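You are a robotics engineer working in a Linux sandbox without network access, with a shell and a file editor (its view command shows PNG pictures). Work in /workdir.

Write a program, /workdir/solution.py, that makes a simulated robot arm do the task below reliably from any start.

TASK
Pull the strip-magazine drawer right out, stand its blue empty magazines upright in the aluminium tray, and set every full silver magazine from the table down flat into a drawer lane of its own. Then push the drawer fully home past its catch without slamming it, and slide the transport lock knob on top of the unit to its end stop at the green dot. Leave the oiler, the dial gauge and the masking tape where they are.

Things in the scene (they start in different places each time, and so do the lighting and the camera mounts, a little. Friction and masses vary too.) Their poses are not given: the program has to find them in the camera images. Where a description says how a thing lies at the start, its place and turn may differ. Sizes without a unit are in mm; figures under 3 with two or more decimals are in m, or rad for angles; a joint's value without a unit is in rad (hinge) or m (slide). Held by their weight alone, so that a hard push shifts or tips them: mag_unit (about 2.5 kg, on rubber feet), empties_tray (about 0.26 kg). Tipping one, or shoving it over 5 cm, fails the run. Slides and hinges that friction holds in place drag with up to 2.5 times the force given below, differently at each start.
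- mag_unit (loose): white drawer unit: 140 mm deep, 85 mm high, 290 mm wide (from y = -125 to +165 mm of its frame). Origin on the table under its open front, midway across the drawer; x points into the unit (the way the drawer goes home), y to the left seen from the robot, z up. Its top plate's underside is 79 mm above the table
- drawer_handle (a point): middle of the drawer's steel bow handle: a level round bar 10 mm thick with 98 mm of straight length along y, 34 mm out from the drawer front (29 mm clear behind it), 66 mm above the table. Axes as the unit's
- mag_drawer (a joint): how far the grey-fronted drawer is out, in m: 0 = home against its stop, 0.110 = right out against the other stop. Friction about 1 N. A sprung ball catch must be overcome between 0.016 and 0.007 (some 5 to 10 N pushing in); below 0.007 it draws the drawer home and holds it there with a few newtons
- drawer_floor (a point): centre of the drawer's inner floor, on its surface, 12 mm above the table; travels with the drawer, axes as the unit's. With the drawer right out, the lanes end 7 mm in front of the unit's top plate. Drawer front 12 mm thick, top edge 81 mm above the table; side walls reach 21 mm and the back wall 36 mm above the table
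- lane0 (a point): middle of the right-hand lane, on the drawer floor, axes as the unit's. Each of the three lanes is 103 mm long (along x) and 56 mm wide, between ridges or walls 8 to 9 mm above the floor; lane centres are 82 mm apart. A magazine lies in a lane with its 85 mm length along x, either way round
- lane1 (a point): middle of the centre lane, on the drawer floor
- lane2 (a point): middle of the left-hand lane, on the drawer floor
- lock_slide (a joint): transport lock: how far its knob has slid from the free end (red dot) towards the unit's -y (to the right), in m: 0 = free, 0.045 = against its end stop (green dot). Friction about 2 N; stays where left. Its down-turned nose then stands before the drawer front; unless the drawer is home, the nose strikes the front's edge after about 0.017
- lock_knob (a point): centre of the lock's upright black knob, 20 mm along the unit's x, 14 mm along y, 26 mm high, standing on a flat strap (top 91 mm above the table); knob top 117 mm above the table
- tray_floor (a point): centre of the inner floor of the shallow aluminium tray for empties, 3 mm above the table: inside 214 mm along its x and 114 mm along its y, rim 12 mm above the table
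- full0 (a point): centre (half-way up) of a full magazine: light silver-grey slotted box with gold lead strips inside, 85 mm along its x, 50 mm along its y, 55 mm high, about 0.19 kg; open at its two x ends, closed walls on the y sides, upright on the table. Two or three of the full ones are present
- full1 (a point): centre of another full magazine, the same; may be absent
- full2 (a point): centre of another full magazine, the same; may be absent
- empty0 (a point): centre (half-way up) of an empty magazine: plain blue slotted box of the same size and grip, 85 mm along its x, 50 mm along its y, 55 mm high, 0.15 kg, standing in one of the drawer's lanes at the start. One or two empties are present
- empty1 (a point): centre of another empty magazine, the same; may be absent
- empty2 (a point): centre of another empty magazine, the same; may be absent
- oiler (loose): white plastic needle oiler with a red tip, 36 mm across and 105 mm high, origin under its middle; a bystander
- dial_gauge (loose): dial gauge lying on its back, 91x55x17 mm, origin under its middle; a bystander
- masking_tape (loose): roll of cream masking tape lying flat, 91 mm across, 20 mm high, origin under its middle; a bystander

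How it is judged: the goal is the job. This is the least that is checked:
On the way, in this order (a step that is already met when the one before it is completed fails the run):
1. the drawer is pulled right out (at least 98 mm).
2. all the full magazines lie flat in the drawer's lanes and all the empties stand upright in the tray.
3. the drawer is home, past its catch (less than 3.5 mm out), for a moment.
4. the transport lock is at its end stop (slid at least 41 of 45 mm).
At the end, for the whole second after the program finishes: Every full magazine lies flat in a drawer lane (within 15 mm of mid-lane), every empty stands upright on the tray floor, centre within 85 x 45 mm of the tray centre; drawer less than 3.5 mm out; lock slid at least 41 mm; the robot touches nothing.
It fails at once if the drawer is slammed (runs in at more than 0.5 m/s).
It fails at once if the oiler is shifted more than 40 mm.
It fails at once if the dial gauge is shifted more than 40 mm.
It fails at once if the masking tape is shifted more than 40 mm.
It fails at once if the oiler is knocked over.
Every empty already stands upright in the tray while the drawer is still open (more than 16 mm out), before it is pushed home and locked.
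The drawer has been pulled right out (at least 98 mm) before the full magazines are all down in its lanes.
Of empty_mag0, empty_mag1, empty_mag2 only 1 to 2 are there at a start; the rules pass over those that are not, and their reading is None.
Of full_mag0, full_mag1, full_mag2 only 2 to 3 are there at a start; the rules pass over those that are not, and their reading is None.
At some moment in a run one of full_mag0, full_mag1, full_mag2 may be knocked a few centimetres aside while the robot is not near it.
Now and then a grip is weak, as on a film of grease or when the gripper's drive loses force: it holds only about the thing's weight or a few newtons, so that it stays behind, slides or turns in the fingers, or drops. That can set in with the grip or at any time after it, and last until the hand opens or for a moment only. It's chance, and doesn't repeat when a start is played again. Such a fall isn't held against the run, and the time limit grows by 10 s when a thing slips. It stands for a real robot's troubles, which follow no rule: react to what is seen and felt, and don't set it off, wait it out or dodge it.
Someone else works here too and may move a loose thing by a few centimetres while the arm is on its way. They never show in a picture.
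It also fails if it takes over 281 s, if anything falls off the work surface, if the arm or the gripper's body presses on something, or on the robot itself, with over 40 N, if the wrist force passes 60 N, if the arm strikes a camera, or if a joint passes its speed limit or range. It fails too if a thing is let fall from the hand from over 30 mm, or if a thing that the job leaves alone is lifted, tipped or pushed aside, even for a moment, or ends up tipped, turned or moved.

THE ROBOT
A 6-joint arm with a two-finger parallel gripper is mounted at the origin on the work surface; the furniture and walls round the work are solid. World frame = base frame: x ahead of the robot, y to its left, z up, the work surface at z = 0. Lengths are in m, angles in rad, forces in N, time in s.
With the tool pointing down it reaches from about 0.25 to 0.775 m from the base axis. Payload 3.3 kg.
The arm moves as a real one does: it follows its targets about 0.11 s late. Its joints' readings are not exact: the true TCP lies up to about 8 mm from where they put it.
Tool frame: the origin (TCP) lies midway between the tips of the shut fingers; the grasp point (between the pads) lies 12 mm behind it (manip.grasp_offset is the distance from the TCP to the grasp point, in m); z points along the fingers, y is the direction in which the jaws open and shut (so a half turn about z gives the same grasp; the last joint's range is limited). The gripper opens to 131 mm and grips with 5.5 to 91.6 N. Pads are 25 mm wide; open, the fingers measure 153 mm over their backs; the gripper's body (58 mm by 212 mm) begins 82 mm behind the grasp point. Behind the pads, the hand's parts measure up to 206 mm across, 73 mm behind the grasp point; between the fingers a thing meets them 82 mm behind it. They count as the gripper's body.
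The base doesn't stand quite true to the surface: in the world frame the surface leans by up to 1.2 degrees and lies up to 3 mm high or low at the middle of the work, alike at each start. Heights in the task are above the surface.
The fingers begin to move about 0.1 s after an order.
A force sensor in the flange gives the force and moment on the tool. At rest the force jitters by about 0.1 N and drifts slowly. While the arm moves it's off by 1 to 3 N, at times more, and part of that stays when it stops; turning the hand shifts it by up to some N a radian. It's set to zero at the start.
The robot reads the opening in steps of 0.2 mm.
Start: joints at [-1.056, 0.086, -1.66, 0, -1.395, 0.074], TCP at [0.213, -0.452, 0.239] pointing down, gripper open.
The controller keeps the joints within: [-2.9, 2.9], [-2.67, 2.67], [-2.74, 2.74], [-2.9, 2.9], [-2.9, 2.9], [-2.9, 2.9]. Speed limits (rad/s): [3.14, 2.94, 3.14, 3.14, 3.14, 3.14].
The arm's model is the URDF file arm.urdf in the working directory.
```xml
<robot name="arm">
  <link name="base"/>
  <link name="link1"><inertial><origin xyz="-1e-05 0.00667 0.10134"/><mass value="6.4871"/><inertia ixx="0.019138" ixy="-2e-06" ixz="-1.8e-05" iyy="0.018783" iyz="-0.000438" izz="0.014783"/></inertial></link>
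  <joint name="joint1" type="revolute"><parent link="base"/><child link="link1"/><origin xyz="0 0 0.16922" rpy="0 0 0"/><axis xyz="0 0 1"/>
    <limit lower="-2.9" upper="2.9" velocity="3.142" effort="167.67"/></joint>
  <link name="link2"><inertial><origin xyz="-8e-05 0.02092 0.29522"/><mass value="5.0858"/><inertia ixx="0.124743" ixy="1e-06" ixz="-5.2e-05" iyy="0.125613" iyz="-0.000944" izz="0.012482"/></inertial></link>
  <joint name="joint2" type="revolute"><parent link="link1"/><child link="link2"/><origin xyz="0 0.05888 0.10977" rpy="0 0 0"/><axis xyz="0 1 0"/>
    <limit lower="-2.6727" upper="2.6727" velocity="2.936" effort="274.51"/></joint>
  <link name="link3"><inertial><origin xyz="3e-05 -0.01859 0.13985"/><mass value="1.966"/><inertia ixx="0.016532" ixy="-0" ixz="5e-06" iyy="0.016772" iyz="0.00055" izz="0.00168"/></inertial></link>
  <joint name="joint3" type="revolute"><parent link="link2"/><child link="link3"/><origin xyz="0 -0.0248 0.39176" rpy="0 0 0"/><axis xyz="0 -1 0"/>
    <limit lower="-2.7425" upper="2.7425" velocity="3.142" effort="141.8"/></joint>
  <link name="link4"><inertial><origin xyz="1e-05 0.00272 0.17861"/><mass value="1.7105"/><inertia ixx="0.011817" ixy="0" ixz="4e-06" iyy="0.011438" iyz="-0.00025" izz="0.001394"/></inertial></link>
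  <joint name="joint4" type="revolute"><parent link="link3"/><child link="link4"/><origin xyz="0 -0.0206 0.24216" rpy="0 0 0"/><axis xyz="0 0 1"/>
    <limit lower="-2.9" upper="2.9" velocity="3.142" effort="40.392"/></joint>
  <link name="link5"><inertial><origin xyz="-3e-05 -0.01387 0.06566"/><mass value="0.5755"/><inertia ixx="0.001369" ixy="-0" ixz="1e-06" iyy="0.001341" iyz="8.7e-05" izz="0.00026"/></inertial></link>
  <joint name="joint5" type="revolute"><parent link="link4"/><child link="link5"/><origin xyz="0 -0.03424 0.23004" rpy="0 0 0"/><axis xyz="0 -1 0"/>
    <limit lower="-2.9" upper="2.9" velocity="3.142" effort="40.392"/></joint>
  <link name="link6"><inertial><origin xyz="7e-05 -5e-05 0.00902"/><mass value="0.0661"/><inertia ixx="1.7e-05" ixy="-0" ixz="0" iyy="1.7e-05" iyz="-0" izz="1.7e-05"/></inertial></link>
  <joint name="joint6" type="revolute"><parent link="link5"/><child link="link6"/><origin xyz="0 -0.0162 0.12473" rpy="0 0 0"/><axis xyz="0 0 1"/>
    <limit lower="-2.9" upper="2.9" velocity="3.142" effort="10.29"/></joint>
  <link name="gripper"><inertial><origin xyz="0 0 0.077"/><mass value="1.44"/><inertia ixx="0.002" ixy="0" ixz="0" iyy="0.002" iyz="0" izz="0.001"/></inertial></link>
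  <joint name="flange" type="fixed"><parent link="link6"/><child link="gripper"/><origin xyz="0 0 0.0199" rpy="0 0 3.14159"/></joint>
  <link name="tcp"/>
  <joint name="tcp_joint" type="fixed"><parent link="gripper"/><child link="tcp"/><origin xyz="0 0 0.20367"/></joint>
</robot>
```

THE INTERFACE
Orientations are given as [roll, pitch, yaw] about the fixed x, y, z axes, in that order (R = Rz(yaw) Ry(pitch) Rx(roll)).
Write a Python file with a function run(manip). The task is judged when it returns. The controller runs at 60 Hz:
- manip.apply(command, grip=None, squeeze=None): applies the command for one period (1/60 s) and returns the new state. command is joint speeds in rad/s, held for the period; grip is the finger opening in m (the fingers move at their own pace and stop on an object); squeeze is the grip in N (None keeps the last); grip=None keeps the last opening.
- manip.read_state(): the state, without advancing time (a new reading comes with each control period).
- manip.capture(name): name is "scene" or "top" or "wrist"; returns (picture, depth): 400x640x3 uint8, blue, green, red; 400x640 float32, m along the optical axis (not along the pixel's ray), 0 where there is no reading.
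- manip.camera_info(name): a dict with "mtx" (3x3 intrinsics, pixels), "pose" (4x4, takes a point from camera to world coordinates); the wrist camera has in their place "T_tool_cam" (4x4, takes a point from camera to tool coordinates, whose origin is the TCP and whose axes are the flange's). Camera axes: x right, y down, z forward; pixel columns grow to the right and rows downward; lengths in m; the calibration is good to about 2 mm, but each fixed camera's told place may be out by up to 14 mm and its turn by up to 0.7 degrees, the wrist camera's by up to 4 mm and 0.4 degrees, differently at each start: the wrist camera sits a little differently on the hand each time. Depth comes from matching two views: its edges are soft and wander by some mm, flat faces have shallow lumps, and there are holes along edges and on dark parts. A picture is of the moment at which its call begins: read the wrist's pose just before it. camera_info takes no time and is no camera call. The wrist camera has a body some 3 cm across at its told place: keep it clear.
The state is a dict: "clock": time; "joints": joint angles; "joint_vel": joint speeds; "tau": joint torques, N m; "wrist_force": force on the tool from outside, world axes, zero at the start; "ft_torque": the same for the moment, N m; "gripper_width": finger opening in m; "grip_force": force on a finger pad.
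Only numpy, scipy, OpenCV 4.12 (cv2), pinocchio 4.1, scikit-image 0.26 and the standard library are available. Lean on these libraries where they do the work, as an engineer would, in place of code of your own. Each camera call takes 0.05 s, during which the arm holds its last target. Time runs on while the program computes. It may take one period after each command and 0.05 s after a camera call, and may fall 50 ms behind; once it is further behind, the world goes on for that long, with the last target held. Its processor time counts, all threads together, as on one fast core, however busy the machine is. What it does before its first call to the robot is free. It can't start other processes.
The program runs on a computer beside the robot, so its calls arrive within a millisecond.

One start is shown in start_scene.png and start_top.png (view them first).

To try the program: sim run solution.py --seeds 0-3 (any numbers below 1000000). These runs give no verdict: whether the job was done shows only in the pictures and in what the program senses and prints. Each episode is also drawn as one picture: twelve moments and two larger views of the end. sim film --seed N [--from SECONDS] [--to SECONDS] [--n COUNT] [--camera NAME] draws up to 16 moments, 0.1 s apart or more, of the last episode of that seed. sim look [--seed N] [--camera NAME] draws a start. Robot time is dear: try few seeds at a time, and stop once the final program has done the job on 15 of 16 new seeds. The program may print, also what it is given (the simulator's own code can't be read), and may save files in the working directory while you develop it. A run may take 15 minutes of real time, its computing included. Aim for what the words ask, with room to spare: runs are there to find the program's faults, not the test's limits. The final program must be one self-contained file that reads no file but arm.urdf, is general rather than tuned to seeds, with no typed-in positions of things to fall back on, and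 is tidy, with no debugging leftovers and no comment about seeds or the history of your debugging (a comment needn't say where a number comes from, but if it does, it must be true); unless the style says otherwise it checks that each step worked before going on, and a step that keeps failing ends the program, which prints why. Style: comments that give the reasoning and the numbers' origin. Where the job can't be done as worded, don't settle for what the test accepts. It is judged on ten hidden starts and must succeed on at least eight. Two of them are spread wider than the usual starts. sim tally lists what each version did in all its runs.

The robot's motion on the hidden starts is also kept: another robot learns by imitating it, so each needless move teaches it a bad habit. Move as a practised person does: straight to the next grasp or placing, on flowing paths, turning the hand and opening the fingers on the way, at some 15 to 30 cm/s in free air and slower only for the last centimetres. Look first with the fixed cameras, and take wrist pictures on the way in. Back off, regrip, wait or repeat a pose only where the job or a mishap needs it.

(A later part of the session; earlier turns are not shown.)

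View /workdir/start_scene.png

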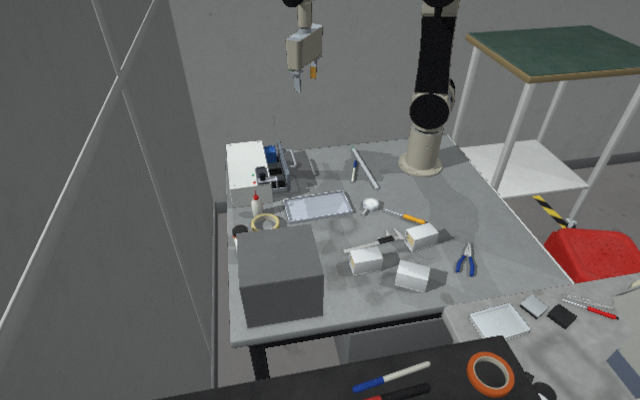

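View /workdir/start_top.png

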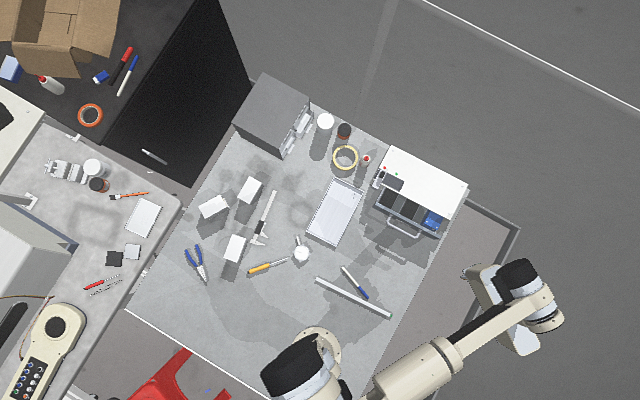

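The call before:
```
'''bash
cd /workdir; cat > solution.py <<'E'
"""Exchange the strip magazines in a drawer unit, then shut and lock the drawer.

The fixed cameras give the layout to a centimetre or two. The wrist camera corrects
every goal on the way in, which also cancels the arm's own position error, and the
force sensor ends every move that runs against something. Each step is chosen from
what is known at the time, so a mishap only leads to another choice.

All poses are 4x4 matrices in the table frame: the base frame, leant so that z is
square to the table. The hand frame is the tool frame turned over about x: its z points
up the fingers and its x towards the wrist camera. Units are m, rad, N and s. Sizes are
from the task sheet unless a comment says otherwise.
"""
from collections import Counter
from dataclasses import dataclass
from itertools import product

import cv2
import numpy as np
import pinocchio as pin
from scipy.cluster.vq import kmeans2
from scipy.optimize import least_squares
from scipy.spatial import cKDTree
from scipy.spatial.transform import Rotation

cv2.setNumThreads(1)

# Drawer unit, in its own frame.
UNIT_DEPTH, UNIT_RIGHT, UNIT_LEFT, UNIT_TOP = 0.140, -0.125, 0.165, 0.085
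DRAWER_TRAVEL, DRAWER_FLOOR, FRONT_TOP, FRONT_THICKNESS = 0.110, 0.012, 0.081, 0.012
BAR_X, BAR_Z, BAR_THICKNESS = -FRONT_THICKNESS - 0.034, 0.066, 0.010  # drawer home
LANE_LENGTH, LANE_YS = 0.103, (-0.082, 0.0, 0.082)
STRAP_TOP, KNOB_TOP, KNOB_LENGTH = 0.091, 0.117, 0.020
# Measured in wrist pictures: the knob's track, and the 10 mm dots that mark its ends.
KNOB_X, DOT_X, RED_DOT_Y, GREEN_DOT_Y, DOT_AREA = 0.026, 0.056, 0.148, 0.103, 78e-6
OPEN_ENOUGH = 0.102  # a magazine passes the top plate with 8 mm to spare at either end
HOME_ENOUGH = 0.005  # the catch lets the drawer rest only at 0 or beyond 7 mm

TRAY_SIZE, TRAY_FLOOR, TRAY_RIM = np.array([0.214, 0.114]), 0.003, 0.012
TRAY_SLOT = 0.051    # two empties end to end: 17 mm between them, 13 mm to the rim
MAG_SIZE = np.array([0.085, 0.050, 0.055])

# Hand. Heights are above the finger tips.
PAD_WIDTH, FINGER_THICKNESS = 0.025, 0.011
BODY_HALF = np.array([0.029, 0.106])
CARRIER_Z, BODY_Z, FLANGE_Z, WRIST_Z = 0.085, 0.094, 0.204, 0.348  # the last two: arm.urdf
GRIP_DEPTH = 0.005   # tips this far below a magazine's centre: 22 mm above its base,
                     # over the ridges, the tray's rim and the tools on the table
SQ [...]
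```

        taken = [to_local(self.unit, m.pose[:3, 3])[1] for m in self.magazines
                 if m is not magazine and self.in_drawer(m)]
        return [lane for lane, y in enumerate(LANE_YS) if all(abs(y - t) > 0.07 for t in taken)]

    def fellow(self, magazine):
        """The other empty, if there are two."""
        return next((m for m in self.magazines if m.empty and m is not magazine), None)

    def tray_slot(self, magazine):
        """The tray's middle for one empty; for two, the far half first."""
        fellow, x = self.fellow(magazine), 0.0
        if fellow:
            there = to_local(self.tray, fellow.pose[:3, 3])[0] if fellow.placed else -1.0
            x = -np.copysign(TRAY_SLOT, there)
        return self.tray @ pose(x, 0, TRAY_FLOOR + MAG_SIZE[2] / 2)

    def lies_right(self, magazine):
        """Whether a magazine that has fallen happens to stand where it belongs."""
        places = [self.lane_pose(self.lane_of(magazine))]
        if magazine.empty:
            places = [self.tray_slot(magazine)]
        for place in places:
            offset = np.linalg.inv(place) @ magazine.pose
            play = [0.012, 0.025 if magazine.empty else 0.005, 0.003]
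            return np.all(np.abs(offset[:3, 3]) < play) and offset[2, 2] > np.cos(0.04)

    def obstacles(self, but, near, radius=0.2):
        """Points on top of everything round a place, but for one magazine."""
        plate = grid(np.linspace(0, UNIT_DEPTH, 12), np.linspace(UNIT_RIGHT, UNIT_LEFT, 30))
        front = grid([-self.out, -self.out - FRONT_THICKNESS], np.linspace(-0.12, 0.12, 25))
        bar = grid([BAR_X - self.out], np.linspace(-0.055, 0.055, 9))
        unit = [np.insert(xy.reshape(-1, 2), 2, z, axis=1) for xy, z in
                ((plate, UNIT_TOP), (front, FRONT_TOP), (bar, BAR_Z), (self.knob, KNOB_TOP))]
        points = np.vstack([self.clutter, to_table(self.unit, np.vstack(unit))]
                           + [m.outline() for m in self.magazines if m is not but])
        return points[np.linalg.norm(points[:, :2] - near[:2, 3], axis=1) < radius]

    def spare_spots(self, magazine):
        """Clear places on the table, 80 mm from everything, nearest first."""
        spots = grid(np.arange(-0.6, 0.6, 0.02), np.arange(-0.6, 0.6, 0.02)).reshape(-1, 2)
        spots = spots[np.abs(np.linalg.norm(spots, axis=1) - 0.45) < 0.13]
        spots = np.array([s for s in spots if inside(self.outline, s) > 0.09])
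        room = cKDTree(self.obstacles(magazine, pose(), 1.0)[:, :2]).query(spots)[0]
        in_tray = to_local(self.tray, np.insert(spots, 2, 0, axis=1))[:, :2]
        room = np.minimum(room, rectangle_gap(in_tray, 0, TRAY_SIZE / 2))
        way = np.linalg.norm(spots - magazine.pose[:2, 3], axis=1)
        return spots[np.argsort(way + 20 * np.maximum(0.08 - room, 0))]

    def move_drawer(self, unit, out):
        """Note a new place of the unit or the drawer; its contents go with it."""
        move = unit @ pose(self.out - out) @ np.linalg.inv(self.unit)
        for magazine in filter(self.in_drawer, self.magazines):
            magazine.pose = move @ magazine.pose
        self.unit, self.out = unit, out

    def see_unit(self, view, sideways=False):
        unit = refine_unit(view, self.unit, self.out, sideways)
        if unit is None:
            return False
        # The front is the rougher measure, and counts only if it clearly disagrees.
        front, out = find_front(view, unit), self.out
        if front is not None and abs(front - out) > 0.006:
            out = front
        bar = find_bar(view, unit, out)
        self.move_drawer(unit, out if bar is None else bar)
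        return True

    def see_tray(self, view, magazine):
        """Update the tray, which is to take the magazine. An empty that is already there
        hides the far rim, but then shows itself how far along the tray is."""
        fellow = self.fellow(magazine)
        there = fellow and fellow.placed and to_local(self.tray, fellow.pose[:3, 3])[0]
        self.see_magazines(view, fellow, magazine)
        tray = find_tray(view, self.tray[:2, 3], 0.07,
                         yaw_of(self.tray) + np.radians(np.arange(-16, 17, 2)))
        if tray is None:
            return False
        self.tray = tray @ pose(to_local(tray, fellow.pose[:3, 3])[0] - there) if there else tray
        return True

    def see_magazines(self, view, wanted=None, but=None):
        """Update the magazines that show whole, or the wanted one even in part. Returns
        them and the faces left over. Nearest pairs are matched first, so that a magazine
        that has been moved cannot take its neighbour's face."""
        faces = find_faces(view, self.unit)
        pairs = [(m, face, face.magazine_pose(m.up, m is wanted)) for m in self.magazines
                 for face in faces if m is not but and face.blue == m.empty]
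        pairs = [(distance(m.pose, T), m, face, T) for m, face, T in pairs if T is not None]
        seen = []
        for gap, magazine, face, T in sorted(pairs, key=lambda pair: pair[0]):
            reach = 0.04 if self.in_drawer(magazine) else 0.08
            if gap < reach and magazine not in seen and face in faces:
                # A face looks the same after a half turn: keep the ends as they were.
                axis = (magazine.up + 1) % 3
                if T[:3, axis] @ magazine.pose[:3, axis] < 0:
                    T = T @ np.diag([1.0 if k in (magazine.up, 3) else -1.0 for k in range(4)])
                if T[:3, 2] @ magazine.pose[:3, 2] < 0:
                    T = T @ (pose(roll=np.pi) if magazine.up else pose(pitch=np.pi))
                magazine.pose = T
                seen.append(magazine)
                faces.remove(face)
        return seen, faces


# ------------------------------------------------------------------------- the job

class Job:
    def __init__(self, manip, model):
        self.manip = manip
        self.mtx = {name: manip.camera_info(name)["mtx"] for name in ("top", "scene", "wrist")}
        shots = {name: manip.capture(name) for name in ("top", "scene")}
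        # Each fixed camera is turned by its own error, so their mean gives the table's lean.
        planes = [View(*shots[name], self.mtx[name], manip.camera_info(name)["pose"], 2).plane
                  for name in shots]
        table = plane_frame(np.mean(planes, axis=0) * [1, 1, 0])
        self.arm = Arm(manip, model, table)
        self.mount = self.calibrate_wrist_camera()
        # Set the top camera level, and at its true height above the table.
        self.top_camera = np.linalg.inv(table) @ manip.camera_info("top")["pose"]
        ground = View(*shots["top"], self.mtx["top"], self.top_camera, 2).ground
        self.top_camera[:3, :3] = ground[:3, :3].T @ self.top_camera[:3, :3]
        self.top_camera[2, 3] = to_local(ground, self.top_camera[:3, 3])[2]
        self.scene = Scene(View(*shots["top"], self.mtx["top"], self.top_camera))
        self.load, self.held = None, None  # the magazine in the hand, and its pose there
        self.lost = None                   # a magazine that has slipped out
        self.tries = 0                     # earlier goes at the present step
        self.opened = self.locked = False

    def calibrate_wrist_camera(self):
        """The camera's pose on the hand, shifted until it sees the pads where they are:
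        its told place may be out by more than a lane's 3 mm of play."""
        mount = FLIP @ self.manip.camera_info("wrist")["T_tool_cam"]
        view = View(*self.manip.capture("wrist"), self.mtx["wrist"], mount)
        x, y, _ = view.points(pose(), (-0.03, 0.03), (-0.09, 0.09), (0.012, 0.042)).T
        jaw = self.arm.width / 2
        pads = [y[(np.abs(x) < 0.007) & (np.abs(y - side * jaw) < 0.006)] for side in (-1, 1)]
        flanks = x[np.abs(np.abs(y) - jaw - 0.007) < 0.002]
        if min(len(flanks), *map(len, pads)) < 20:
            return mount
        return pose(PAD_WIDTH / 2 - np.median(flanks),
                    -np.mean([np.median(pad) for pad in pads])) @ mount

    def look(self):
        """A wrist picture without the hand; it also tells how a magazine now sits in it."""
        hand, shot = self.arm.capture("wrist")
        view = View(*shot, self.mtx["wrist"], hand @ self.mount, 2)
        if self.load and self.held_ready():
            held = find_held(view, hand)
            self.held = self.held if held is None else held
        x, y, z = cv2.split(view.local(hand))
        view.hide((np.abs(x) < (0.08 if self.load else 0.045)) & (np.abs(y) < 0.11) & (z > -0.003))
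        return view

    # ---- getting there

    def detour(self, start, end):
        """A corner on the way, on the robot's side of anything close to the straight line
        that reaches up to the finger tips or to a carried magazine; or None."""
        line = end[:2] - start[:2]
        length = np.linalg.norm(line)
        tall = self.scene.obstacles(self.load, pose(), 1.0)
        tall = tall[tall[:, 2] > CRUISE_Z - (0.035 if self.load else 0.008)][:, :2] - start[:2]
        if length < 0.15 or not len(tall):
            return None
        inward = np.array([-line[1], line[0]]) / length
        inward *= -np.sign(inward @ start[:2])
        # Half a magazine's diagonal is 49 mm; 25 mm more covers the top camera's error.
        along, intrusion = tall @ line / length ** 2, 0.074 + tall @ inward
        intrusion[(along < 0.1) | (along > 0.9) | (intrusion > 0.15)] = 0
        worst = np.argmax(intrusion)
        if intrusion[worst] < 0.005:
            return None
        corner = start + along[worst] * (end - start)
        corner[:2] += inward * intrusion[worst]
        return corner

    def approach(self, goal, aim, gate, opening=None, on_leaving=None):
        """Arch over to a goal for the hand and start down to `gate` short of it. aim(view)
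        gives the goal afresh, or None; it is asked on coming near and again on the way
        down. Returns the final goal, with the hand still moving."""
        def hover(T):
            return coords(pose(z=gate) @ T if self.load else T @ pose(z=gate))

        arm, hand = self.arm, self.arm.hand()
        # Higher for a leaning hand, and for a wider view if the step has failed before.
        leaning = min(hand[2, 2], goal[2, 2]) < 0.85
        cruise = max(CRUISE_Z + 0.04 * leaning + 0.02 * min(self.tries, 3), hover(goal)[2] + 0.01)
        # It sets off sideways once clear of the drawer's front, or of the other magazines.
        clear = UNIT_TOP if distance(hand, self.scene.unit) < 0.22 else 0.06
        clear = max(clear + (0.022 if self.load else 0.0), min(hand[2, 3] + 0.035, CRUISE_Z - 0.01))
        if arm.goal[2] > cruise:
            arm.to_height(min(arm.goal[2], cruise + 0.03), SLOW)
        else:
            arm.to_height(cruise)
        arm.until(lambda: arm.at[2] > (cruise - 0.03 if leaning else clear))
        corner = self.detour(arm.goal, hover(goal))
        if corner is not None:
            arm.across(corner)
            arm.until(arm.slowing)
        arm.across(hover(goal))
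        arm.until(lambda: arm.hand()[2, 3] > KNOB_TOP)
        arm.opening = opening or arm.opening
        if on_leaving:
            on_leaving(self.look())
        arm.until(lambda: arm.to_go() < 0.06)
        fresh = aim(self.look())
        goal = goal if fresh is None else fresh
        arm.across(hover(goal))
        for _ in range(4):
            arm.until(lambda: arm.to_go() < 0.012)
            arm.to_height(hover(goal)[2])
            arm.until(arm.slowing)
            goal = aim(self.look())
            if goal is None:
                raise Retry("the goal is not in the wrist camera's sight")
            arm.across(hover(goal))
            if arm.to_go() < 0.006:
                return goal
        raise Retry("the goal keeps moving")

    def take_hold(self, goal):
        """Down the last stretch and shut the fingers. Returns the width they stop at."""
        arm = self.arm
        arm.until(lambda: arm.to_go() < 0.003 and abs(arm.width - arm.opening) < 0.003)
        arm.glide(coords(goal) - arm.goal, NEAR)
        arm.until()
        return arm.grip(0.0)

    # ---- drawer and lock

    def handle_pose(self, unit, turn):
        return unit @ pose(BAR_X - self.scene.out, 0, BAR_Z - self.manip.grasp_offset, turn)

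    def take_handle(self, turn, on_leaving=None):
        scene = self.scene

        def aim(view):
            return self.handle_pose(scene.unit, turn) if scene.see_unit(view) else None

        # Open 30 mm, the inner finger has 10 mm to spare on either side in the 29 mm gap.
        goal = self.approach(self.handle_pose(scene.unit, turn), aim, 0.045, 0.030, on_leaving)
        if abs(self.take_hold(goal) - BAR_THICKNESS) > 0.003:
            self.arm.grip(0.030)
            raise Retry("the fingers missed the handle")

    def slide_drawer(self, sense, legs):
        """Move the drawer by its handle, out (-1) or in (+1), and let go."""
        arm, scene = self.arm, self.scene
        start = arm.hand()[:3, 3]
        arm.feel(sense * scene.unit[:3, 0], legs, guided=True)
        # Fingers that the bar has prised apart have gone further than the drawer.
        moved = (arm.hand()[:3, 3] - start) @ scene.unit[:3, 0]
        moved -= sense * max(arm.width - BAR_THICKNESS, 0) / 2
        scene.move_drawer(scene.unit, np.clip(scene.out - moved, 0, DRAWER_TRAVEL))
        arm.grip(0.030)

    def open_drawer(self):
        scene = self.scene
        self.take_handle(min((-np.pi / 2, np.pi / 2),
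                             key=lambda turn: abs(yaw_of(scene.unit) + turn - self.arm.goal[3])))
        # A rise of 4 N while creeping is the stop, and far too little to drag the unit.
        self.slide_drawer(-1, [(DRAWER_TRAVEL - scene.out - 0.005, NEAR, PUSH_LIMIT),
                               (0.003, CREEP, PUSH_LIMIT), (0.008, CREEP, 4.0)])
        self.expect_open()
        self.opened = True

    def expect_open(self):
        if self.scene.out < OPEN_ENOUGH:
            raise Retry(f"the drawer is only {self.scene.out * 1000:.0f} mm out")

    def check_table(self):
        """From above: no full magazine may be left over, and no empty outside the tray."""
        scene = self.scene
        view = View(*self.arm.capture("top")[1], self.mtx["top"], self.top_camera)
        for found in scene.standing_magazines(view):
            x, y, _ = to_local(scene.tray, found.pose[:3, 3])
            if not found.empty:
                scene.magazines.append(found)
            elif abs(x) > TRAY_SIZE[0] / 2 or abs(y) > TRAY_SIZE[1] / 2:
                empties = [m for m in scene.magazines if m.empty]
                stray = min(empties, key=lambda m: distance(m.pose, found.pose))
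                stray.pose, stray.placed = found.pose, False
        if not all(m.placed for m in scene.magazines):
            raise Retry("a magazine is still on the table")

    def check_lanes(self, view):
        """Each lane in sight must hold a full magazine lying flat, or nothing, as planned."""
        scene = self.scene
        if not scene.see_unit(view) or scene.out < 0.05:
            return
        in_lane = {scene.lane_of(m): m for m in scene.magazines if not m.empty}
        for lane in range(len(LANE_YS)):
            height, colour = scene.sample_lane(view, lane)
            error, seen = np.abs(height - DRAWER_FLOOR - MAG_SIZE[2]), np.isfinite(height)
            if seen.sum() < 20:
                continue
            if lane in in_lane:
                in_lane[lane].placed = np.mean(error[seen] < 0.004) > 0.8
            elif np.mean(is_blue(colour) & (error < 0.01)) > 0.3:
                scene.magazines.append(Magazine(scene.lane_pose(lane), True))
        if not all(m.placed for m in scene.magazines):
            raise Retry("the lanes are not as they should be")

    def close_drawer(self):
        """Push by the handle, so that the drawer cannot run away behind the catch."""
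        arm, scene = self.arm, self.scene
        arm.to_height(max(arm.goal[2], CRUISE_Z))
        self.check_table()
        self.take_handle(np.pi / 2, self.check_lanes)  # the camera towards the lock
        if scene.unit[2, 2] < 0.9999:  # rocked forward: lift it back onto all its feet
            level = levelled(scene.unit)
            arm.glide(coords(self.handle_pose(level, np.pi / 2)) - arm.goal, SLOW)
            arm.pause(1.0)
            scene.move_drawer(level, scene.out)
        # Slowly through the catch (16 to 7 mm), which then draws in the last millimetre.
        self.slide_drawer(1, [(scene.out - 0.022, NEAR, PUSH_LIMIT),
                              (min(scene.out, 0.022) - 0.001, SLOW, PUSH_LIMIT)])
        self.expect_home()

    def expect_home(self):
        if self.scene.out > HOME_ENOUGH:
            raise Retry(f"the drawer is still {self.scene.out * 1000:.0f} mm out")

    def knob_pose(self):
        return self.scene.unit @ pose(*self.scene.knob, STRAP_TOP + 0.008, np.pi / 2)

    def aim_at_knob(self, view):
        scene = self.scene
        scene.see_unit(view)
        self.expect_home()
        knob = find_knob(view, scene.unit)
        if knob is None:
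            return None
        scene.knob = knob
        return self.knob_pose()

    def lock(self):
        arm, scene, opening = self.arm, self.scene, KNOB_LENGTH + 0.02
        goal = self.approach(self.knob_pose(), self.aim_at_knob, 0.034, opening)
        if abs(self.take_hold(goal) - KNOB_LENGTH) < 0.003:
            # Once the slide is running, a further 5 N is its stop.
            arm.feel(-scene.unit[:3, 1], [(scene.knob[1] - GREEN_DOT_Y - 0.004, 0.07, 14.0),
                                          (0.002, CREEP, 10.0), (0.008, CREEP, 5.0)], guided=True)
        arm.grip(opening)
        arm.to_height(CRUISE_Z + 0.02)
        arm.until()
        if self.aim_at_knob(self.look()) is None or scene.knob[1] > GREEN_DOT_Y + 0.003:
            raise Retry("the lock is not at its end stop")
        self.locked = True

    # ---- taking a magazine

    def grasps(self, magazine):
        """(cost, hand in the magazine's frame, opening). A standing magazine is best taken
        by its side walls from straight above; a fallen one with the hand halfway between
        upright and its top, so that it can be stood up. Any other grasp only serves to move
        it to where there is room."""
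        up = np.sign(magazine.pose[2, magazine.up]) * np.eye(3)[magazine.up]
        for jaw, side in product(np.delete(range(3), magazine.up), (1, -1)):
            y = side * np.eye(3)[jaw]
            above = np.eye(4)
            above[:3, :3] = np.column_stack([np.cross(y, up), y, up])
            standing = magazine.up == 2
            leans = [(0.0 if standing and jaw == 1 else 3.0, lean) for lean in (0, -0.25, -0.45)]
            if not standing and jaw != 2:
                leans.append((-1.0, np.copysign(np.pi / 4, above[2, 0])))
            for (cost, lean), along, play in product(leans, (0, -0.015, 0.015), (0.024, 0.016, 0.010)):
                grasp = above @ pose(along, pitch=lean) @ pose(z=-GRIP_DEPTH)
                turn = abs(wrap(yaw_of(magazine.pose @ grasp) - yaw_of(self.scene.unit)))
                yield (cost + 0.4 * turn + 2 * abs(lean) + 30 * abs(along) + 20 * (0.024 - play),
                       grasp, MAG_SIZE[jaw] + play)

    def plan_grasp(self, magazine):
        """The cheapest of the grasps, each millimetre short of 6 mm clearance costing dear."""
        obstacles = self.scene.obstacles(magazine, magazine.pose, 0.2 if magazine.up == 2 else 0.3)
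        obstacles = obstacles[obstacles[:, 2] > 0.01]
        best = (np.inf, None, None)
        for cost, grasp, opening in sorted(self.grasps(magazine), key=lambda option: option[0]):
            if cost >= best[0]:
                break
            hand = magazine.pose @ grasp
            if within_reach(hand):
                gap = hand_clearance(hand, opening, obstacles, self.mount[:3, 3])
                cost += 600 * max(0.006 - gap, 0)
                if cost < best[0]:
                    best = (cost, grasp, opening)
        if best[1] is None:
            raise GiveUp("a magazine lies out of reach")
        return best

    def pick(self, magazine):
        arm, scene = self.arm, self.scene
        _, grasp, opening = self.plan_grasp(magazine)
        planned_for = magazine.pose

        def aim(view):
            nonlocal grasp, planned_for
            if scene.in_drawer(magazine) and scene.see_unit(view):
                self.expect_open()
            if magazine not in scene.see_magazines(view, magazine)[0]:
                return None
            if distance(planned_for, magazine.pose) > 0.006:
                _, grasp, arm.opening = self.plan_grasp(magazine)
                planned_for = magazine.pose
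            return magazine.pose @ grasp

        # The tips wait 17 mm short of it.
        gate = np.abs(grasp[:3, 2]) @ MAG_SIZE / 2 + GRIP_DEPTH + 0.017
        goal = self.approach(magazine.pose @ grasp, aim, gate, opening)
        opening, jaw = arm.opening, np.argmax(np.abs(grasp[:3, 1]))
        width = self.take_hold(goal)
        if abs(width - MAG_SIZE[jaw]) > 0.0025:
            arm.grip(opening)
            if jaw and abs(width - MAG_SIZE[3 - jaw]) < 0.002:  # 50 mm and 55 mm look alike
                magazine.pose = magazine.pose @ pose(roll=np.pi / 2)
                magazine.pose = magazine.pose @ pose(roll=np.pi * (magazine.pose[2, 2] < -0.7))
            raise Retry(f"the fingers shut to {width * 1000:.0f} mm on the magazine")
        # The pads have pulled it square and to the middle. Its ends are alike.
        self.held = np.linalg.inv(grasp)
        if self.held[1, 1] < -0.9:
            self.held = self.held @ pose(yaw=np.pi)
        self.load, arm.held_width = magazine, width

    def recover(self):
        """Look down from where the hand lost the magazine, higher at each try."""
        arm, magazine = self.arm, self.lost
        arm.to_height(max(arm.goal[2], CRUISE_Z + 0.01 + 0.05 * min(self.tries, 3)))
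        arm.until(arm.slowing)
        arm.across(arm.goal * [1, 1, 1, 1, 0, 0])
        arm.until()
        arm.pause(0.15)
        view = self.look()
        self.scene.see_unit(view)
        _, faces = self.scene.see_magazines(view, but=magazine)
        known = [m.pose[:3, 3] for m in self.scene.magazines if m is not magazine]
        for face, up in product(sorted(faces, key=lambda f: distance(f.pose, magazine.pose)), (2, 0)):
            T = face.magazine_pose(up)
            if (T is None or face.blue != magazine.empty or distance(T, magazine.pose) > 0.25
                    or np.linalg.norm(known - T[:3, 3], axis=1).min() < 0.04
                    or (up == 0 and T[2, 3] < 0.036)):  # jars are lower than a magazine on end
                continue
            # A box that topples moves towards where its top ends up.
            if up == 0 and T[:2, 2] @ (T[:2, 3] - magazine.pose[:2, 3]) < 0:
                T = T @ pose(roll=np.pi)
            magazine.pose, self.lost = T, None
            magazine.placed = self.scene.lies_right(magazine)
            return
        raise Retry("the magazine that slipped is not in sight")

    # ---- setting it down

    def held_ready(self):
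        """Whether the magazine is held by its side walls, and near enough upright for the
        hand to fit between the drawer's front and the unit."""
        return self.held[1, 1] > 0.9 and -0.25 < np.arctan2(self.held[0, 2], self.held[2, 2]) < 0.55

    def hand_for(self, place):
        """Where the hand must be to stand the held magazine on a place."""
        return place @ np.linalg.inv(self.held)

    def carry(self, where, see, gate):
        """Carry the magazine to 16 mm above where() it goes, which see(view) keeps fresh."""
        def aim(view):
            if not self.held_ready():
                raise Retry("the magazine has turned in the fingers")
            return self.hand_for(where()) if see(view) else None

        self.sink(self.approach(self.hand_for(where()), aim, gate))

    def sink(self, goal):
        """Down to 16 mm above a goal; from there, over the 9 mm ridges and rim, it is slow."""
        self.arm.until(lambda: self.arm.to_go() < 0.003)
        self.arm.to_height(goal[2, 3] + 0.016)
        self.arm.until(self.arm.slowing)

    def set_down(self, place):
        """Lower the magazine until it stands, and let go. The touch is light, hardly more
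        than its own weight, as the open drawer would rock the unit."""
        arm, z = self.arm, self.hand_for(place)[2, 3]
        touched = arm.feel(-UP, [(arm.goal[2] - z - 0.002, SLOW, 5.0), (0.003, CREEP, 3.0),
                                 (0.005, CREEP, 1.8)])
        # Stopped short, it has either met something or slid down in the fingers.
        if touched and arm.hand()[2, 3] - z > 0.005:
            self.look()
            if arm.hand()[2, 3] - self.hand_for(place)[2, 3] > 0.005:
                raise Retry("the magazine stops short of the floor")
        self.load.pose, self.load = place, None
        arm.grip(arm.width + 0.016)

    def put_in_tray(self, magazine):
        scene = self.scene
        self.carry(lambda: scene.tray_slot(magazine), lambda view: scene.see_tray(view, magazine), 0.065)
        self.set_down(scene.tray_slot(magazine))
        magazine.placed = True

    def put_in_lane(self, magazine):
        arm, scene = self.arm, self.scene
        lane = min(scene.free_lanes(magazine), key=lambda k: distance(scene.lane_pose(k), magazine.pose))
        # After landing on a ridge it is tried nearly a lane's play to either side.
        nudge = pose(y=(0.0, 0.0025, -0.0025)[self.tries % 3])
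        self.carry(lambda: scene.lane_pose(lane) @ nudge, lambda view: scene.see_unit(view, True), 0.085)
        place = scene.lane_pose(lane) @ nudge
        if sum(m.placed and not m.empty for m in scene.magazines) == 2:
            place = self.ease_drawer_in(place)
        self.set_down(place)
        magazine.placed = True

    def ease_drawer_in(self, place):
        """Right out, a drawer with three full magazines overbalances the unit. So the third,
        still held 4 mm above the floor, first pushes the drawer in by its back wall, as far
        as leaves the fingers 10 mm from the top plate. Returns its new place."""
        arm, scene, goal = self.arm, self.scene, self.hand_for(place)
        if arm.feel(-UP, [(arm.goal[2] - goal[2, 3] - 0.004, SLOW, 4.0)]):
            return place
        x, _, z = to_local(scene.unit, goal[:3, 3])
        lean = max(np.tan(coords(np.linalg.inv(scene.unit) @ goal)[4]), 0)
        push = min(-x - (UNIT_TOP - z) * lean - PAD_WIDTH / 2 - 0.010, 0.036)
        start = arm.hand()[:3, 3]
        arm.feel(scene.unit[:3, 0], [(push, 0.08, BUMP_FORCE)])
        pushed = (arm.hand()[:3, 3] - start) @ scene.unit[:3, 0]
        scene.move_drawer(scene.unit, scene.out - max(pushed - (LANE_LENGTH - MAG_SIZE[0]) / 2, 0))
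        return place @ pose(pushed)

    def put_aside(self, magazine):
        """Set an awkwardly held magazine on a clear spot, upright if the hand can lean that
        far, to be taken afresh."""
        scene = self.scene
        up = 2 if self.held[2, 2] > 0.55 else int(np.argmax(np.abs(self.held[2, :3])))
        rest = pose(z=MAG_SIZE[up] / 2)
        rest[:3, :3] = Rotation.align_vectors([UP], [np.sign(self.held[2, up]) * np.eye(3)[up]])[0].as_matrix()
        for spot, turn in product(scene.spare_spots(magazine)[:40], (0, -np.pi / 2, np.pi / 2)):
            bearing = np.arctan2(spot[1], spot[0])
            place = pose(*spot, 0, bearing + turn - yaw_of(self.hand_for(rest))) @ rest
            hand = self.hand_for(place)
            # Left lying, its top must not face the base, where the hand could not lean.
            if (within_reach(hand) and place[:2, 2] @ spot > -0.1 and hand_clearance(
                    hand, 0.1, scene.obstacles(magazine, hand, 0.3), self.mount[:3, 3]) > 0.015):
                break
        else:
            raise GiveUp("there is no clear spot for a magazine")

        def aim(view):
            place[2, 3] = view.on_ground(spot, 0)[2, 3] + MAG_SIZE[up] / 2
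            return self.hand_for(place)

        # How it sits in the fingers is uncertain, so the feeling starts 20 mm higher.
        self.sink(pose(z=0.02) @ self.approach(hand, aim, 0.065))
        self.arm.feel(-UP, [(0.03, SLOW, 4.0), (0.025, CREEP, 2.5)])
        magazine.pose, self.load = place, None
        self.arm.grip(self.arm.width + 0.02)

    # ---- what next

    def next_step(self):
        """The step that the present state calls for, and its arguments."""
        scene, load = self.scene, self.load
        if self.lost:
            return self.recover, ()
        if load:
            if not self.held_ready() or not (load.empty or scene.free_lanes(load)):
                return self.put_aside, (load,)
            return self.put_in_tray if load.empty else self.put_in_lane, (load,)
        waiting = [m for m in scene.magazines if not m.placed]
        if not waiting:
            return self.close_drawer if scene.out > HOME_ENOUGH else self.lock, ()
        if scene.out < OPEN_ENOUGH or not self.opened:
            return self.open_drawer, ()
        # The tray lies between the drawer and the full magazines, so the hand alternates:
        # an empty on the way out, a full one on the way back. Among the full ones, one
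        # that is hemmed in waits until its neighbour has gone.
        hand = self.arm.hand()
        ready = [m for m in waiting if m.empty or scene.free_lanes(m)] or waiting
        nearest = min(ready, key=lambda m: distance(hand, m.pose))
        ready = [m for m in ready if scene.in_drawer(m) == scene.in_drawer(nearest)]
        if distance(hand, scene.lane_pose(1)) > 0.15 and distance(hand, nearest.pose) > 0.1:
            ready = [m for m in waiting if not m.empty and scene.free_lanes(m)] or ready
        return self.pick, (min(ready, key=lambda m: self.plan_grasp(m)[0] + 5 * distance(hand, m.pose)),)

    def work(self):
        goes, last = Counter(), None
        while not self.locked:
            if self.arm.state["clock"] > TIME_LIMIT:
                raise GiveUp("time has run out")
            step, arguments = task = self.next_step()
            self.tries = self.tries + 1 if task == last else 0
            goes[task], last = goes[task] + 1, task
            if goes[task] > MAX_TRIES * (2 if step == self.recover else 1):
                raise GiveUp(f"{step.__name__} keeps failing")
            try:
                step(*arguments)
            except Retry as trouble:
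                print(f"{self.arm.state['clock']:.1f} s: {trouble}")
                self.arm.brake()
                if isinstance(trouble, Dropped):
                    self.lost, self.load = self.load, None
                    self.lost.pose = pose(*self.arm.hand()[:2, 3])


def run(manip):
    model = pin.buildModelFromUrdf("arm.urdf")
    try:
        Job(manip, model).work()
        print("Done: magazines exchanged, drawer home and locked.")
    except GiveUp as reason:
        print(f"Stopped: {reason}.")
E
cat > mkdev.py <<'E'
import sys
s=open('solution.py').read()
s+='''

_run=run
def run(manip):
    import pickle,time,traceback,sys,os
    log=[];shots=[];ev=[]
    class P:
        grasp_offset=manip.grasp_offset
        def apply(s,c,grip=None,squeeze=None):
            if HOOK: grip,squeeze=HOOK(JOB[0],grip,squeeze)
            st=manip.apply(c,grip=grip,squeeze=squeeze);log.append((st,JOB[0].arm.at,JOB[0].arm.hand() ));return st
        def read_state(s): return manip.read_state()
        def camera_info(s,n): return manip.camera_info(n)
        def capture(s,n):
            st=manip.read_state();r=manip.capture(n);shots.append((n,st,r));return r
    JOB=[None]
    oi=Job.__init__
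    def ni(s,*a): JOB[0]=s;oi(s,*a)
    Job.__init__=ni
    def f4(T): return np.round(coords(T)*1000,1).tolist()
    def wrapm(cls,name,post=None):
        o=getattr(cls,name)
        def w(s,*a,**k):
            t=manip.read_state()['clock']
            try: r=o(s,*a,**k)
            except Retry as e:
                ev.append(f"{t:6.2f}-{manip.read_state()['clock']:6.2f} {name} !!!! {e}");raise
            ev.append(f"{t:6.2f}-{manip.read_state()['clock']:6.2f} {name} "+(str(post(s,r,*a)) if post else ''));return r
        w.__name__=name;setattr(cls,name,w)
    for n in ('open_drawer','close_drawer','lock','pick','put_in_tray','put_in_lane','put_aside','recover'): wrapm(Job,n,lambda s,r,*a:'=======')
    wrapm(Scene,'see_unit',lambda s,r,*a:(r,f4(s.unit)[:5],round(float(s.out)*1000,1)))
    wrapm(Scene,'see_tray',lambda s,r,*a:(r,f4(s.tray)[:4]))
    wrapm(Scene,'see_magazines',lambda s,r,*a:[(int(m.empty),f4(m.pose)) for m in r[0]])
    wrapm(Job,'look',lambda s,r,*a:(len(shots)-1,f4(s.arm.hand())[:5],f4(s.held) if s.load else ''))
    wrapm(Job,'aim_at_knob',lambda s,r,*a:s.scene.knob)
    wrapm(Job,'set_down',lambda s,r,p,*a:np.round(to_local(p,(s.arm.hand()@s.held)[:3,3])*1000,1).tolist())
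    wrapm(Arm,'feel',lambda s,r,*a:(r,f4(s.hand())[:4]))
    wrapm(Arm,'grip',lambda s,r,*a:round(r*1000,1))
    try: _run(P())
    except Exception: traceback.print_exc(file=sys.stdout)
    j=JOB[0];n=f'data/r{time.time_ns()//10**8%10**7}'
    print(n,'finished at',round(manip.read_state()['clock'],1))
    for k in ('top','scene'): P().capture(k)
    open(n+'.txt','w').write('\\n'.join(ev)+'\\n')
    pickle.dump(dict(log=log,info={k:manip.camera_info(k) for k in ('top','scene','wrist')},table=j.arm.table,mount=j.mount),open(n+'.pkl','wb'))
    for i in range(0,len(shots),30): pickle.dump(shots[i:i+30],open(n+f'.s{i//30}','wb'))
HOOK=None
'''
if len(sys.argv)>1: s+=open(sys.argv[1]).read()
open('dev.py','w').write(s)
E
cat > off1.py <<'E'
import numpy as np, pickle, time, cv2, solution as S
np.set_printoptions(precision=4,suppress=True,linewidth=150)
class M:
    grasp_offset=.0115
    def __init__(s,d): s.d=d
    def capture(s,n): return s.d[n]
    def camera_info(s,n): return s.d[n+'_info']
    def read_state(s): return s.d['state']
model=S.pin.buildModelFromUrdf('arm.urdf')
for s in range(8):
    d=pickle.load(open(f'data/d{s}.pkl','rb'));t=time.time()
    j=S.Job(M(d),model);c=j.scene;print(s,round(time.time()-t,2),S.coords(c.unit)[:4],round(c.out,4),S.coords(c.tray)[:4],len(c.clutter),j.mount[:3,3])
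    c.move_drawer(c.unit,.11)
    for m in c.magazines:
        t=time.time();g=j.plan_grasp(m);print('    ',m.empty,S.coords(m.pose)[:4],round(g[0],2),S.coords(g[1]),g[2],round(time.time()-t,3))
    t=time.time();print(c.spare_spots(m)[:2].ravel(),time.time()-t)
    if s==0: j0=j
d=pickle.load(open('data/ex.pkl','rb'));j=j0;c=j.scene
for tag,st,T,shot in d['shots']:
    hand=np.linalg.inv(j.arm.table)@T@S.FLIP;t=time.time()
    v=S.View(*shot,j.mtx['wrist'],hand@j.mount,2);u=S.refine_unit(v,c.unit,.05,False)
    print(tag,None if u is None else (S.coords(u)[:5],S.find_front(v,u),S.find_bar(v,u,.05),S.find_knob(v,u)),round(time.time()-t,3))
E
python3 off1.py
```

```text
0 0.7 [ 0.4658 -0.2848  0.0003 -0.5321] 0.0589 [ 0.5509  0.0471  0.0001 -0.4972] 35 [0.0712 0.0134 0.185 ]
     False [0.6406 0.2877 0.0288 2.5505] 0.02 [ 0.      0.     -0.005  -3.1416 -0.      0.    ] 0.07400000000000001 0.006
     False [0.5359 0.3353 0.0281 2.7581] 0.06 [ 0.      0.     -0.005  -3.1416 -0.      0.    ] 0.07400000000000001 0.006
     False [0.4052 0.3302 0.0275 2.1111] 0.2 [ 0.      0.     -0.005  -3.1416 -0.      0.    ] 0.07400000000000001 0.005
     True [ 0.3737 -0.3258  0.0398 -0.5321] 0.0 [ 0.     0.    -0.005  0.    -0.     0.   ] 0.07400000000000001 0.006
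     True [ 0.4153 -0.2551  0.0398 -0.5321] 0.0 [ 0.     0.    -0.005  0.    -0.     0.   ] 0.07400000000000001 0.006
[ 0.34 -0.08  0.22 -0.24] 0.007416486740112305
1 0.37 [ 0.4829 -0.2626  0.0001 -0.4253] 0.0611 [ 0.5158  0.0351 -0.     -0.4602] 646 [0.071  0.0097 0.185 ]
     False [0.5996 0.2039 0.0286 2.8692] 0.06 [ 0.      0.     -0.005  -3.1416 -0.      0.    ] 0.07400000000000001 0.005
     False [0.4598 0.3283 0.0275 2.067 ] 0.26 [ 0.      0.     -0.005  -3.1416 -0.      0.    ] 0.07400000000000001 0.006
     True [ 0.3957 -0.3131  0.0396 -0.4253] 0.0 [ 0.     0.    -0.005  0.    -0.     0.   ] 0.07400000000000001 0.006
[ 0.24 -0.22  0.22 -0.24] 0.008695125579833984
2 0.48 [ 0.4873 -0.2724  0.0001 -0.4897] 0.0646 [ 0.5257  0.0226  0.     -0.5246] 11 [0.0722 0.013  0.185 ]
     False [0.6276 0.2068 0.0288 2.2477] 0.16 [ 0.      0.     -0.005  -3.1416 -0.      0.    ] 0.07400000000000001 0.006
     False [0.5229 0.2712 0.0275 2.4861] 0.07 [ 0.      0.     -0.005  -3.1416 -0.      0.    ] 0.07400000000000001 0.005
     False [0.4689 0.4343 0.0292 2.4991] 0.06 [ 0.      0.     -0.005  -3.1416 -0.      0.    ] 0.07400000000000001 0.003
     True [ 0.4743 -0.1725  0.0396 -0.4897] 0.0 [ 0.     0.    -0.005  0.    -0.     0.   ] 0.07400000000000001 0.004
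[ 0.36 -0.06  0.36 -0.04] 0.004072427749633789
3 0.33 [ 0.5302 -0.2836 -0.     -0.4512] 0.0581 [ 0.5571  0.0083 -0.0006 -0.4861] 48 [0.0691 0.0125 0.185 ]
     False [0.5695 0.2996 0.0279 2.247 ] 0.18 [ 0.      0.     -0.005  -3.1416 -0.      0.    ] 0.07400000000000001 0.003
     False [0.4147 0.3355 0.0273 2.5586] 0.05 [ 0.      0.     -0.005  -3.1416 -0.      0.    ] 0.07400000000000001 0.003
     True [ 0.4775 -0.2581  0.0395 -0.4512] 0.0 [ 0.     0.    -0.005  0.    -0.     0.   ] 0.07400000000000001 0.004
     True [ 0.5133 -0.1843  0.0395 -0.4512] 0.0 [ 0.     0.    -0.005  0.    -0.     0.   ] 0.07400000000000001 0.003
[ 0.4  -0.08  0.38 -0.08] 0.003887653350830078
4 0.21 [ 0.486  -0.3327  0.0001 -0.4482] 0.0668 [ 0.4966  0.003   0.0001 -0.5529] 0 [0.0683 0.0123 0.185 ]
     False [0.4988 0.3125 0.0273 2.8632] 0.07 [ 0.      0.     -0.005  -3.1416 -0.      0.    ] 0.07400000000000001 0.004
     False [0.4598 0.4208 0.0277 2.7956] 0.04 [ 0.      0.     -0.005  -3.1416 -0.      0.    ] 0.07400000000000001 0.004
     False [0.4122 0.3032 0.0282 2.8554] 0.06 [ 0.      0.     -0.005  -3.1416 -0.      0.    ] 0.07400000000000001 0.004
     True [ 0.3978 -0.3812  0.0396 -0.4482] 0.0 [ 0.     0.    -0.005  0.    -0.     0.   ] 0.07400000000000001 0.007
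     True [ 0.4333 -0.3073  0.0396 -0.4482] 0.0 [ 0.     0.    -0.005  0.    -0.     0.   ] 0.07400000000000001 0.007
[ 0.26 -0.24  0.28 -0.2 ] 0.005014896392822266
5 0.19 [ 0.4588 -0.34    0.0003 -0.4677] 0.0653 [ 0.4709 -0.0488  0.0002 -0.5725] 139 [0.0662 0.0134 0.185 ]
     False [0.601  0.2366 0.0283 2.8371] 0.07 [ 0.      0.     -0.005  -3.1416 -0.      0.    ] 0.07400000000000001 0.004
     False [0.3358 0.3372 0.0291 3.0594] 0.15 [ 0.      0.     -0.005  -3.1416 -0.      0.    ] 0.07400000000000001 0.004
     True [ 0.3696 -0.3869  0.0398 -0.4677] 0.0 [ 0.     0.    -0.005  0.    -0.     0.   ] 0.07400000000000001 0.004
     True [ 0.4435 -0.2405  0.0398 -0.4677] 0.0 [ 0.     0.    -0.005  0.    -0.     0.   ] 0.07400000000000001 0.004
[ 0.32 -0.14  0.32 -0.12] 0.00406336784362793
6 0.25 [ 0.4769 -0.283   0.0005 -0.5002] 0.0691 [ 0.4943  0.025  -0.0003 -0.4653] 250 [0.0692 0.0135 0.185 ]
     False [0.5346 0.2568 0.0272 2.788 ] 0.06 [ 0.      0.     -0.005  -3.1416 -0.      0.    ] 0.07400000000000001 0.004
     False [0.5063 0.374  0.0261 2.4474] 0.08 [ 0.      0.     -0.005  -3.1416 -0.      0.    ] 0.07400000000000001 0.004
     False [0.3934 0.3624 0.0281 2.5119] 0.05 [ 0.      0.     -0.005  -3.1416 -0.      0.    ] 0.07400000000000001 0.004
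     True [ 0.3862 -0.3269  0.04   -0.5002] 0.0 [ 0.     0.    -0.005  0.    -0.     0.   ] 0.07400000000000001 0.006
     True [ 0.4255 -0.255   0.04   -0.5002] 0.0 [ 0.     0.    -0.005  0.    -0.     0.   ] 0.07400000000000001 0.004
[ 0.24 -0.22  0.34 -0.08] 0.004393815994262695
7 0.23 [ 0.4421 -0.3159 -0.0001 -0.533 ] 0.0616 [ 0.5162  0.0028 -0.0001 -0.4981] 99 [0.0694 0.0115 0.185 ]
     False [0.5407 0.2585 0.0282 2.2526] 0.14 [ 0.      0.     -0.005  -3.1416 -0.      0.    ] 0.07400000000000001 0.004
     False [0.4081 0.4013 0.028  2.6848] 0.03 [ 0.      0.     -0.005  -3.1416 -0.      0.    ] 0.07400000000000001 0.003
     True [ 0.3917 -0.2861  0.0394 -0.533 ] 0.0 [ 0.     0.    -0.005  0.    -0.     0.   ] 0.07400000000000001 0.004
     True [ 0.4334 -0.2155  0.0394 -0.533 ] 0.0 [ 0.     0.    -0.005  0.    -0.     0.   ] 0.07400000000000001 0.004
[ 0.36 -0.08  0.34 -0.06] 0.004056453704833984
u0 (array([ 0.4636, -0.2783,  0.007 , -0.5294,  0.    ]), np.float64(0.050513753294944765), np.float32(0.048036616), array([0.0255, 0.142 ])) 0.019
m0 (array([ 0.4634, -0.2787,  0.0071, -0.5297,  0.    ]), np.float64(0.050499205105006696), np.float32(0.048228297), array([0.0256, 0.1419])) 0.016
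u1 (array([ 0.4631, -0.2795,  0.0071, -0.5286,  0.    ]), np.float64(0.0500580471009016), np.float32(0.047527377), array([0.0257, 0.141 ])) 0.019
h- (array([ 0.4617, -0.2789,  0.0079, -0.5244,  0.    ]), np.float64(0.049856292083859444), np.float32(0.04668193), None) 0.023
h+ (array([ 0.4604, -0.279 ,  0.0062, -0.5359,  0.    ]), np.float64(0.050889669358730315), np.float32(0.047862906), None) 0.016
k (array([ 0.4621, -0.2815,  0.0065, -0.535 ,  0.    ]), np.float64(0.05041794180870056), None, array([0.0249, 0.1446])) 0.017
m1 (array([ 0.4636, -0.2819,  0.0055, -0.5301,  0.    ]), None, None, array([0.0243, 0.1462])) 0.023
t None 0.008
m2 None 0.004
f None 0.004
f2 None 0.004
```

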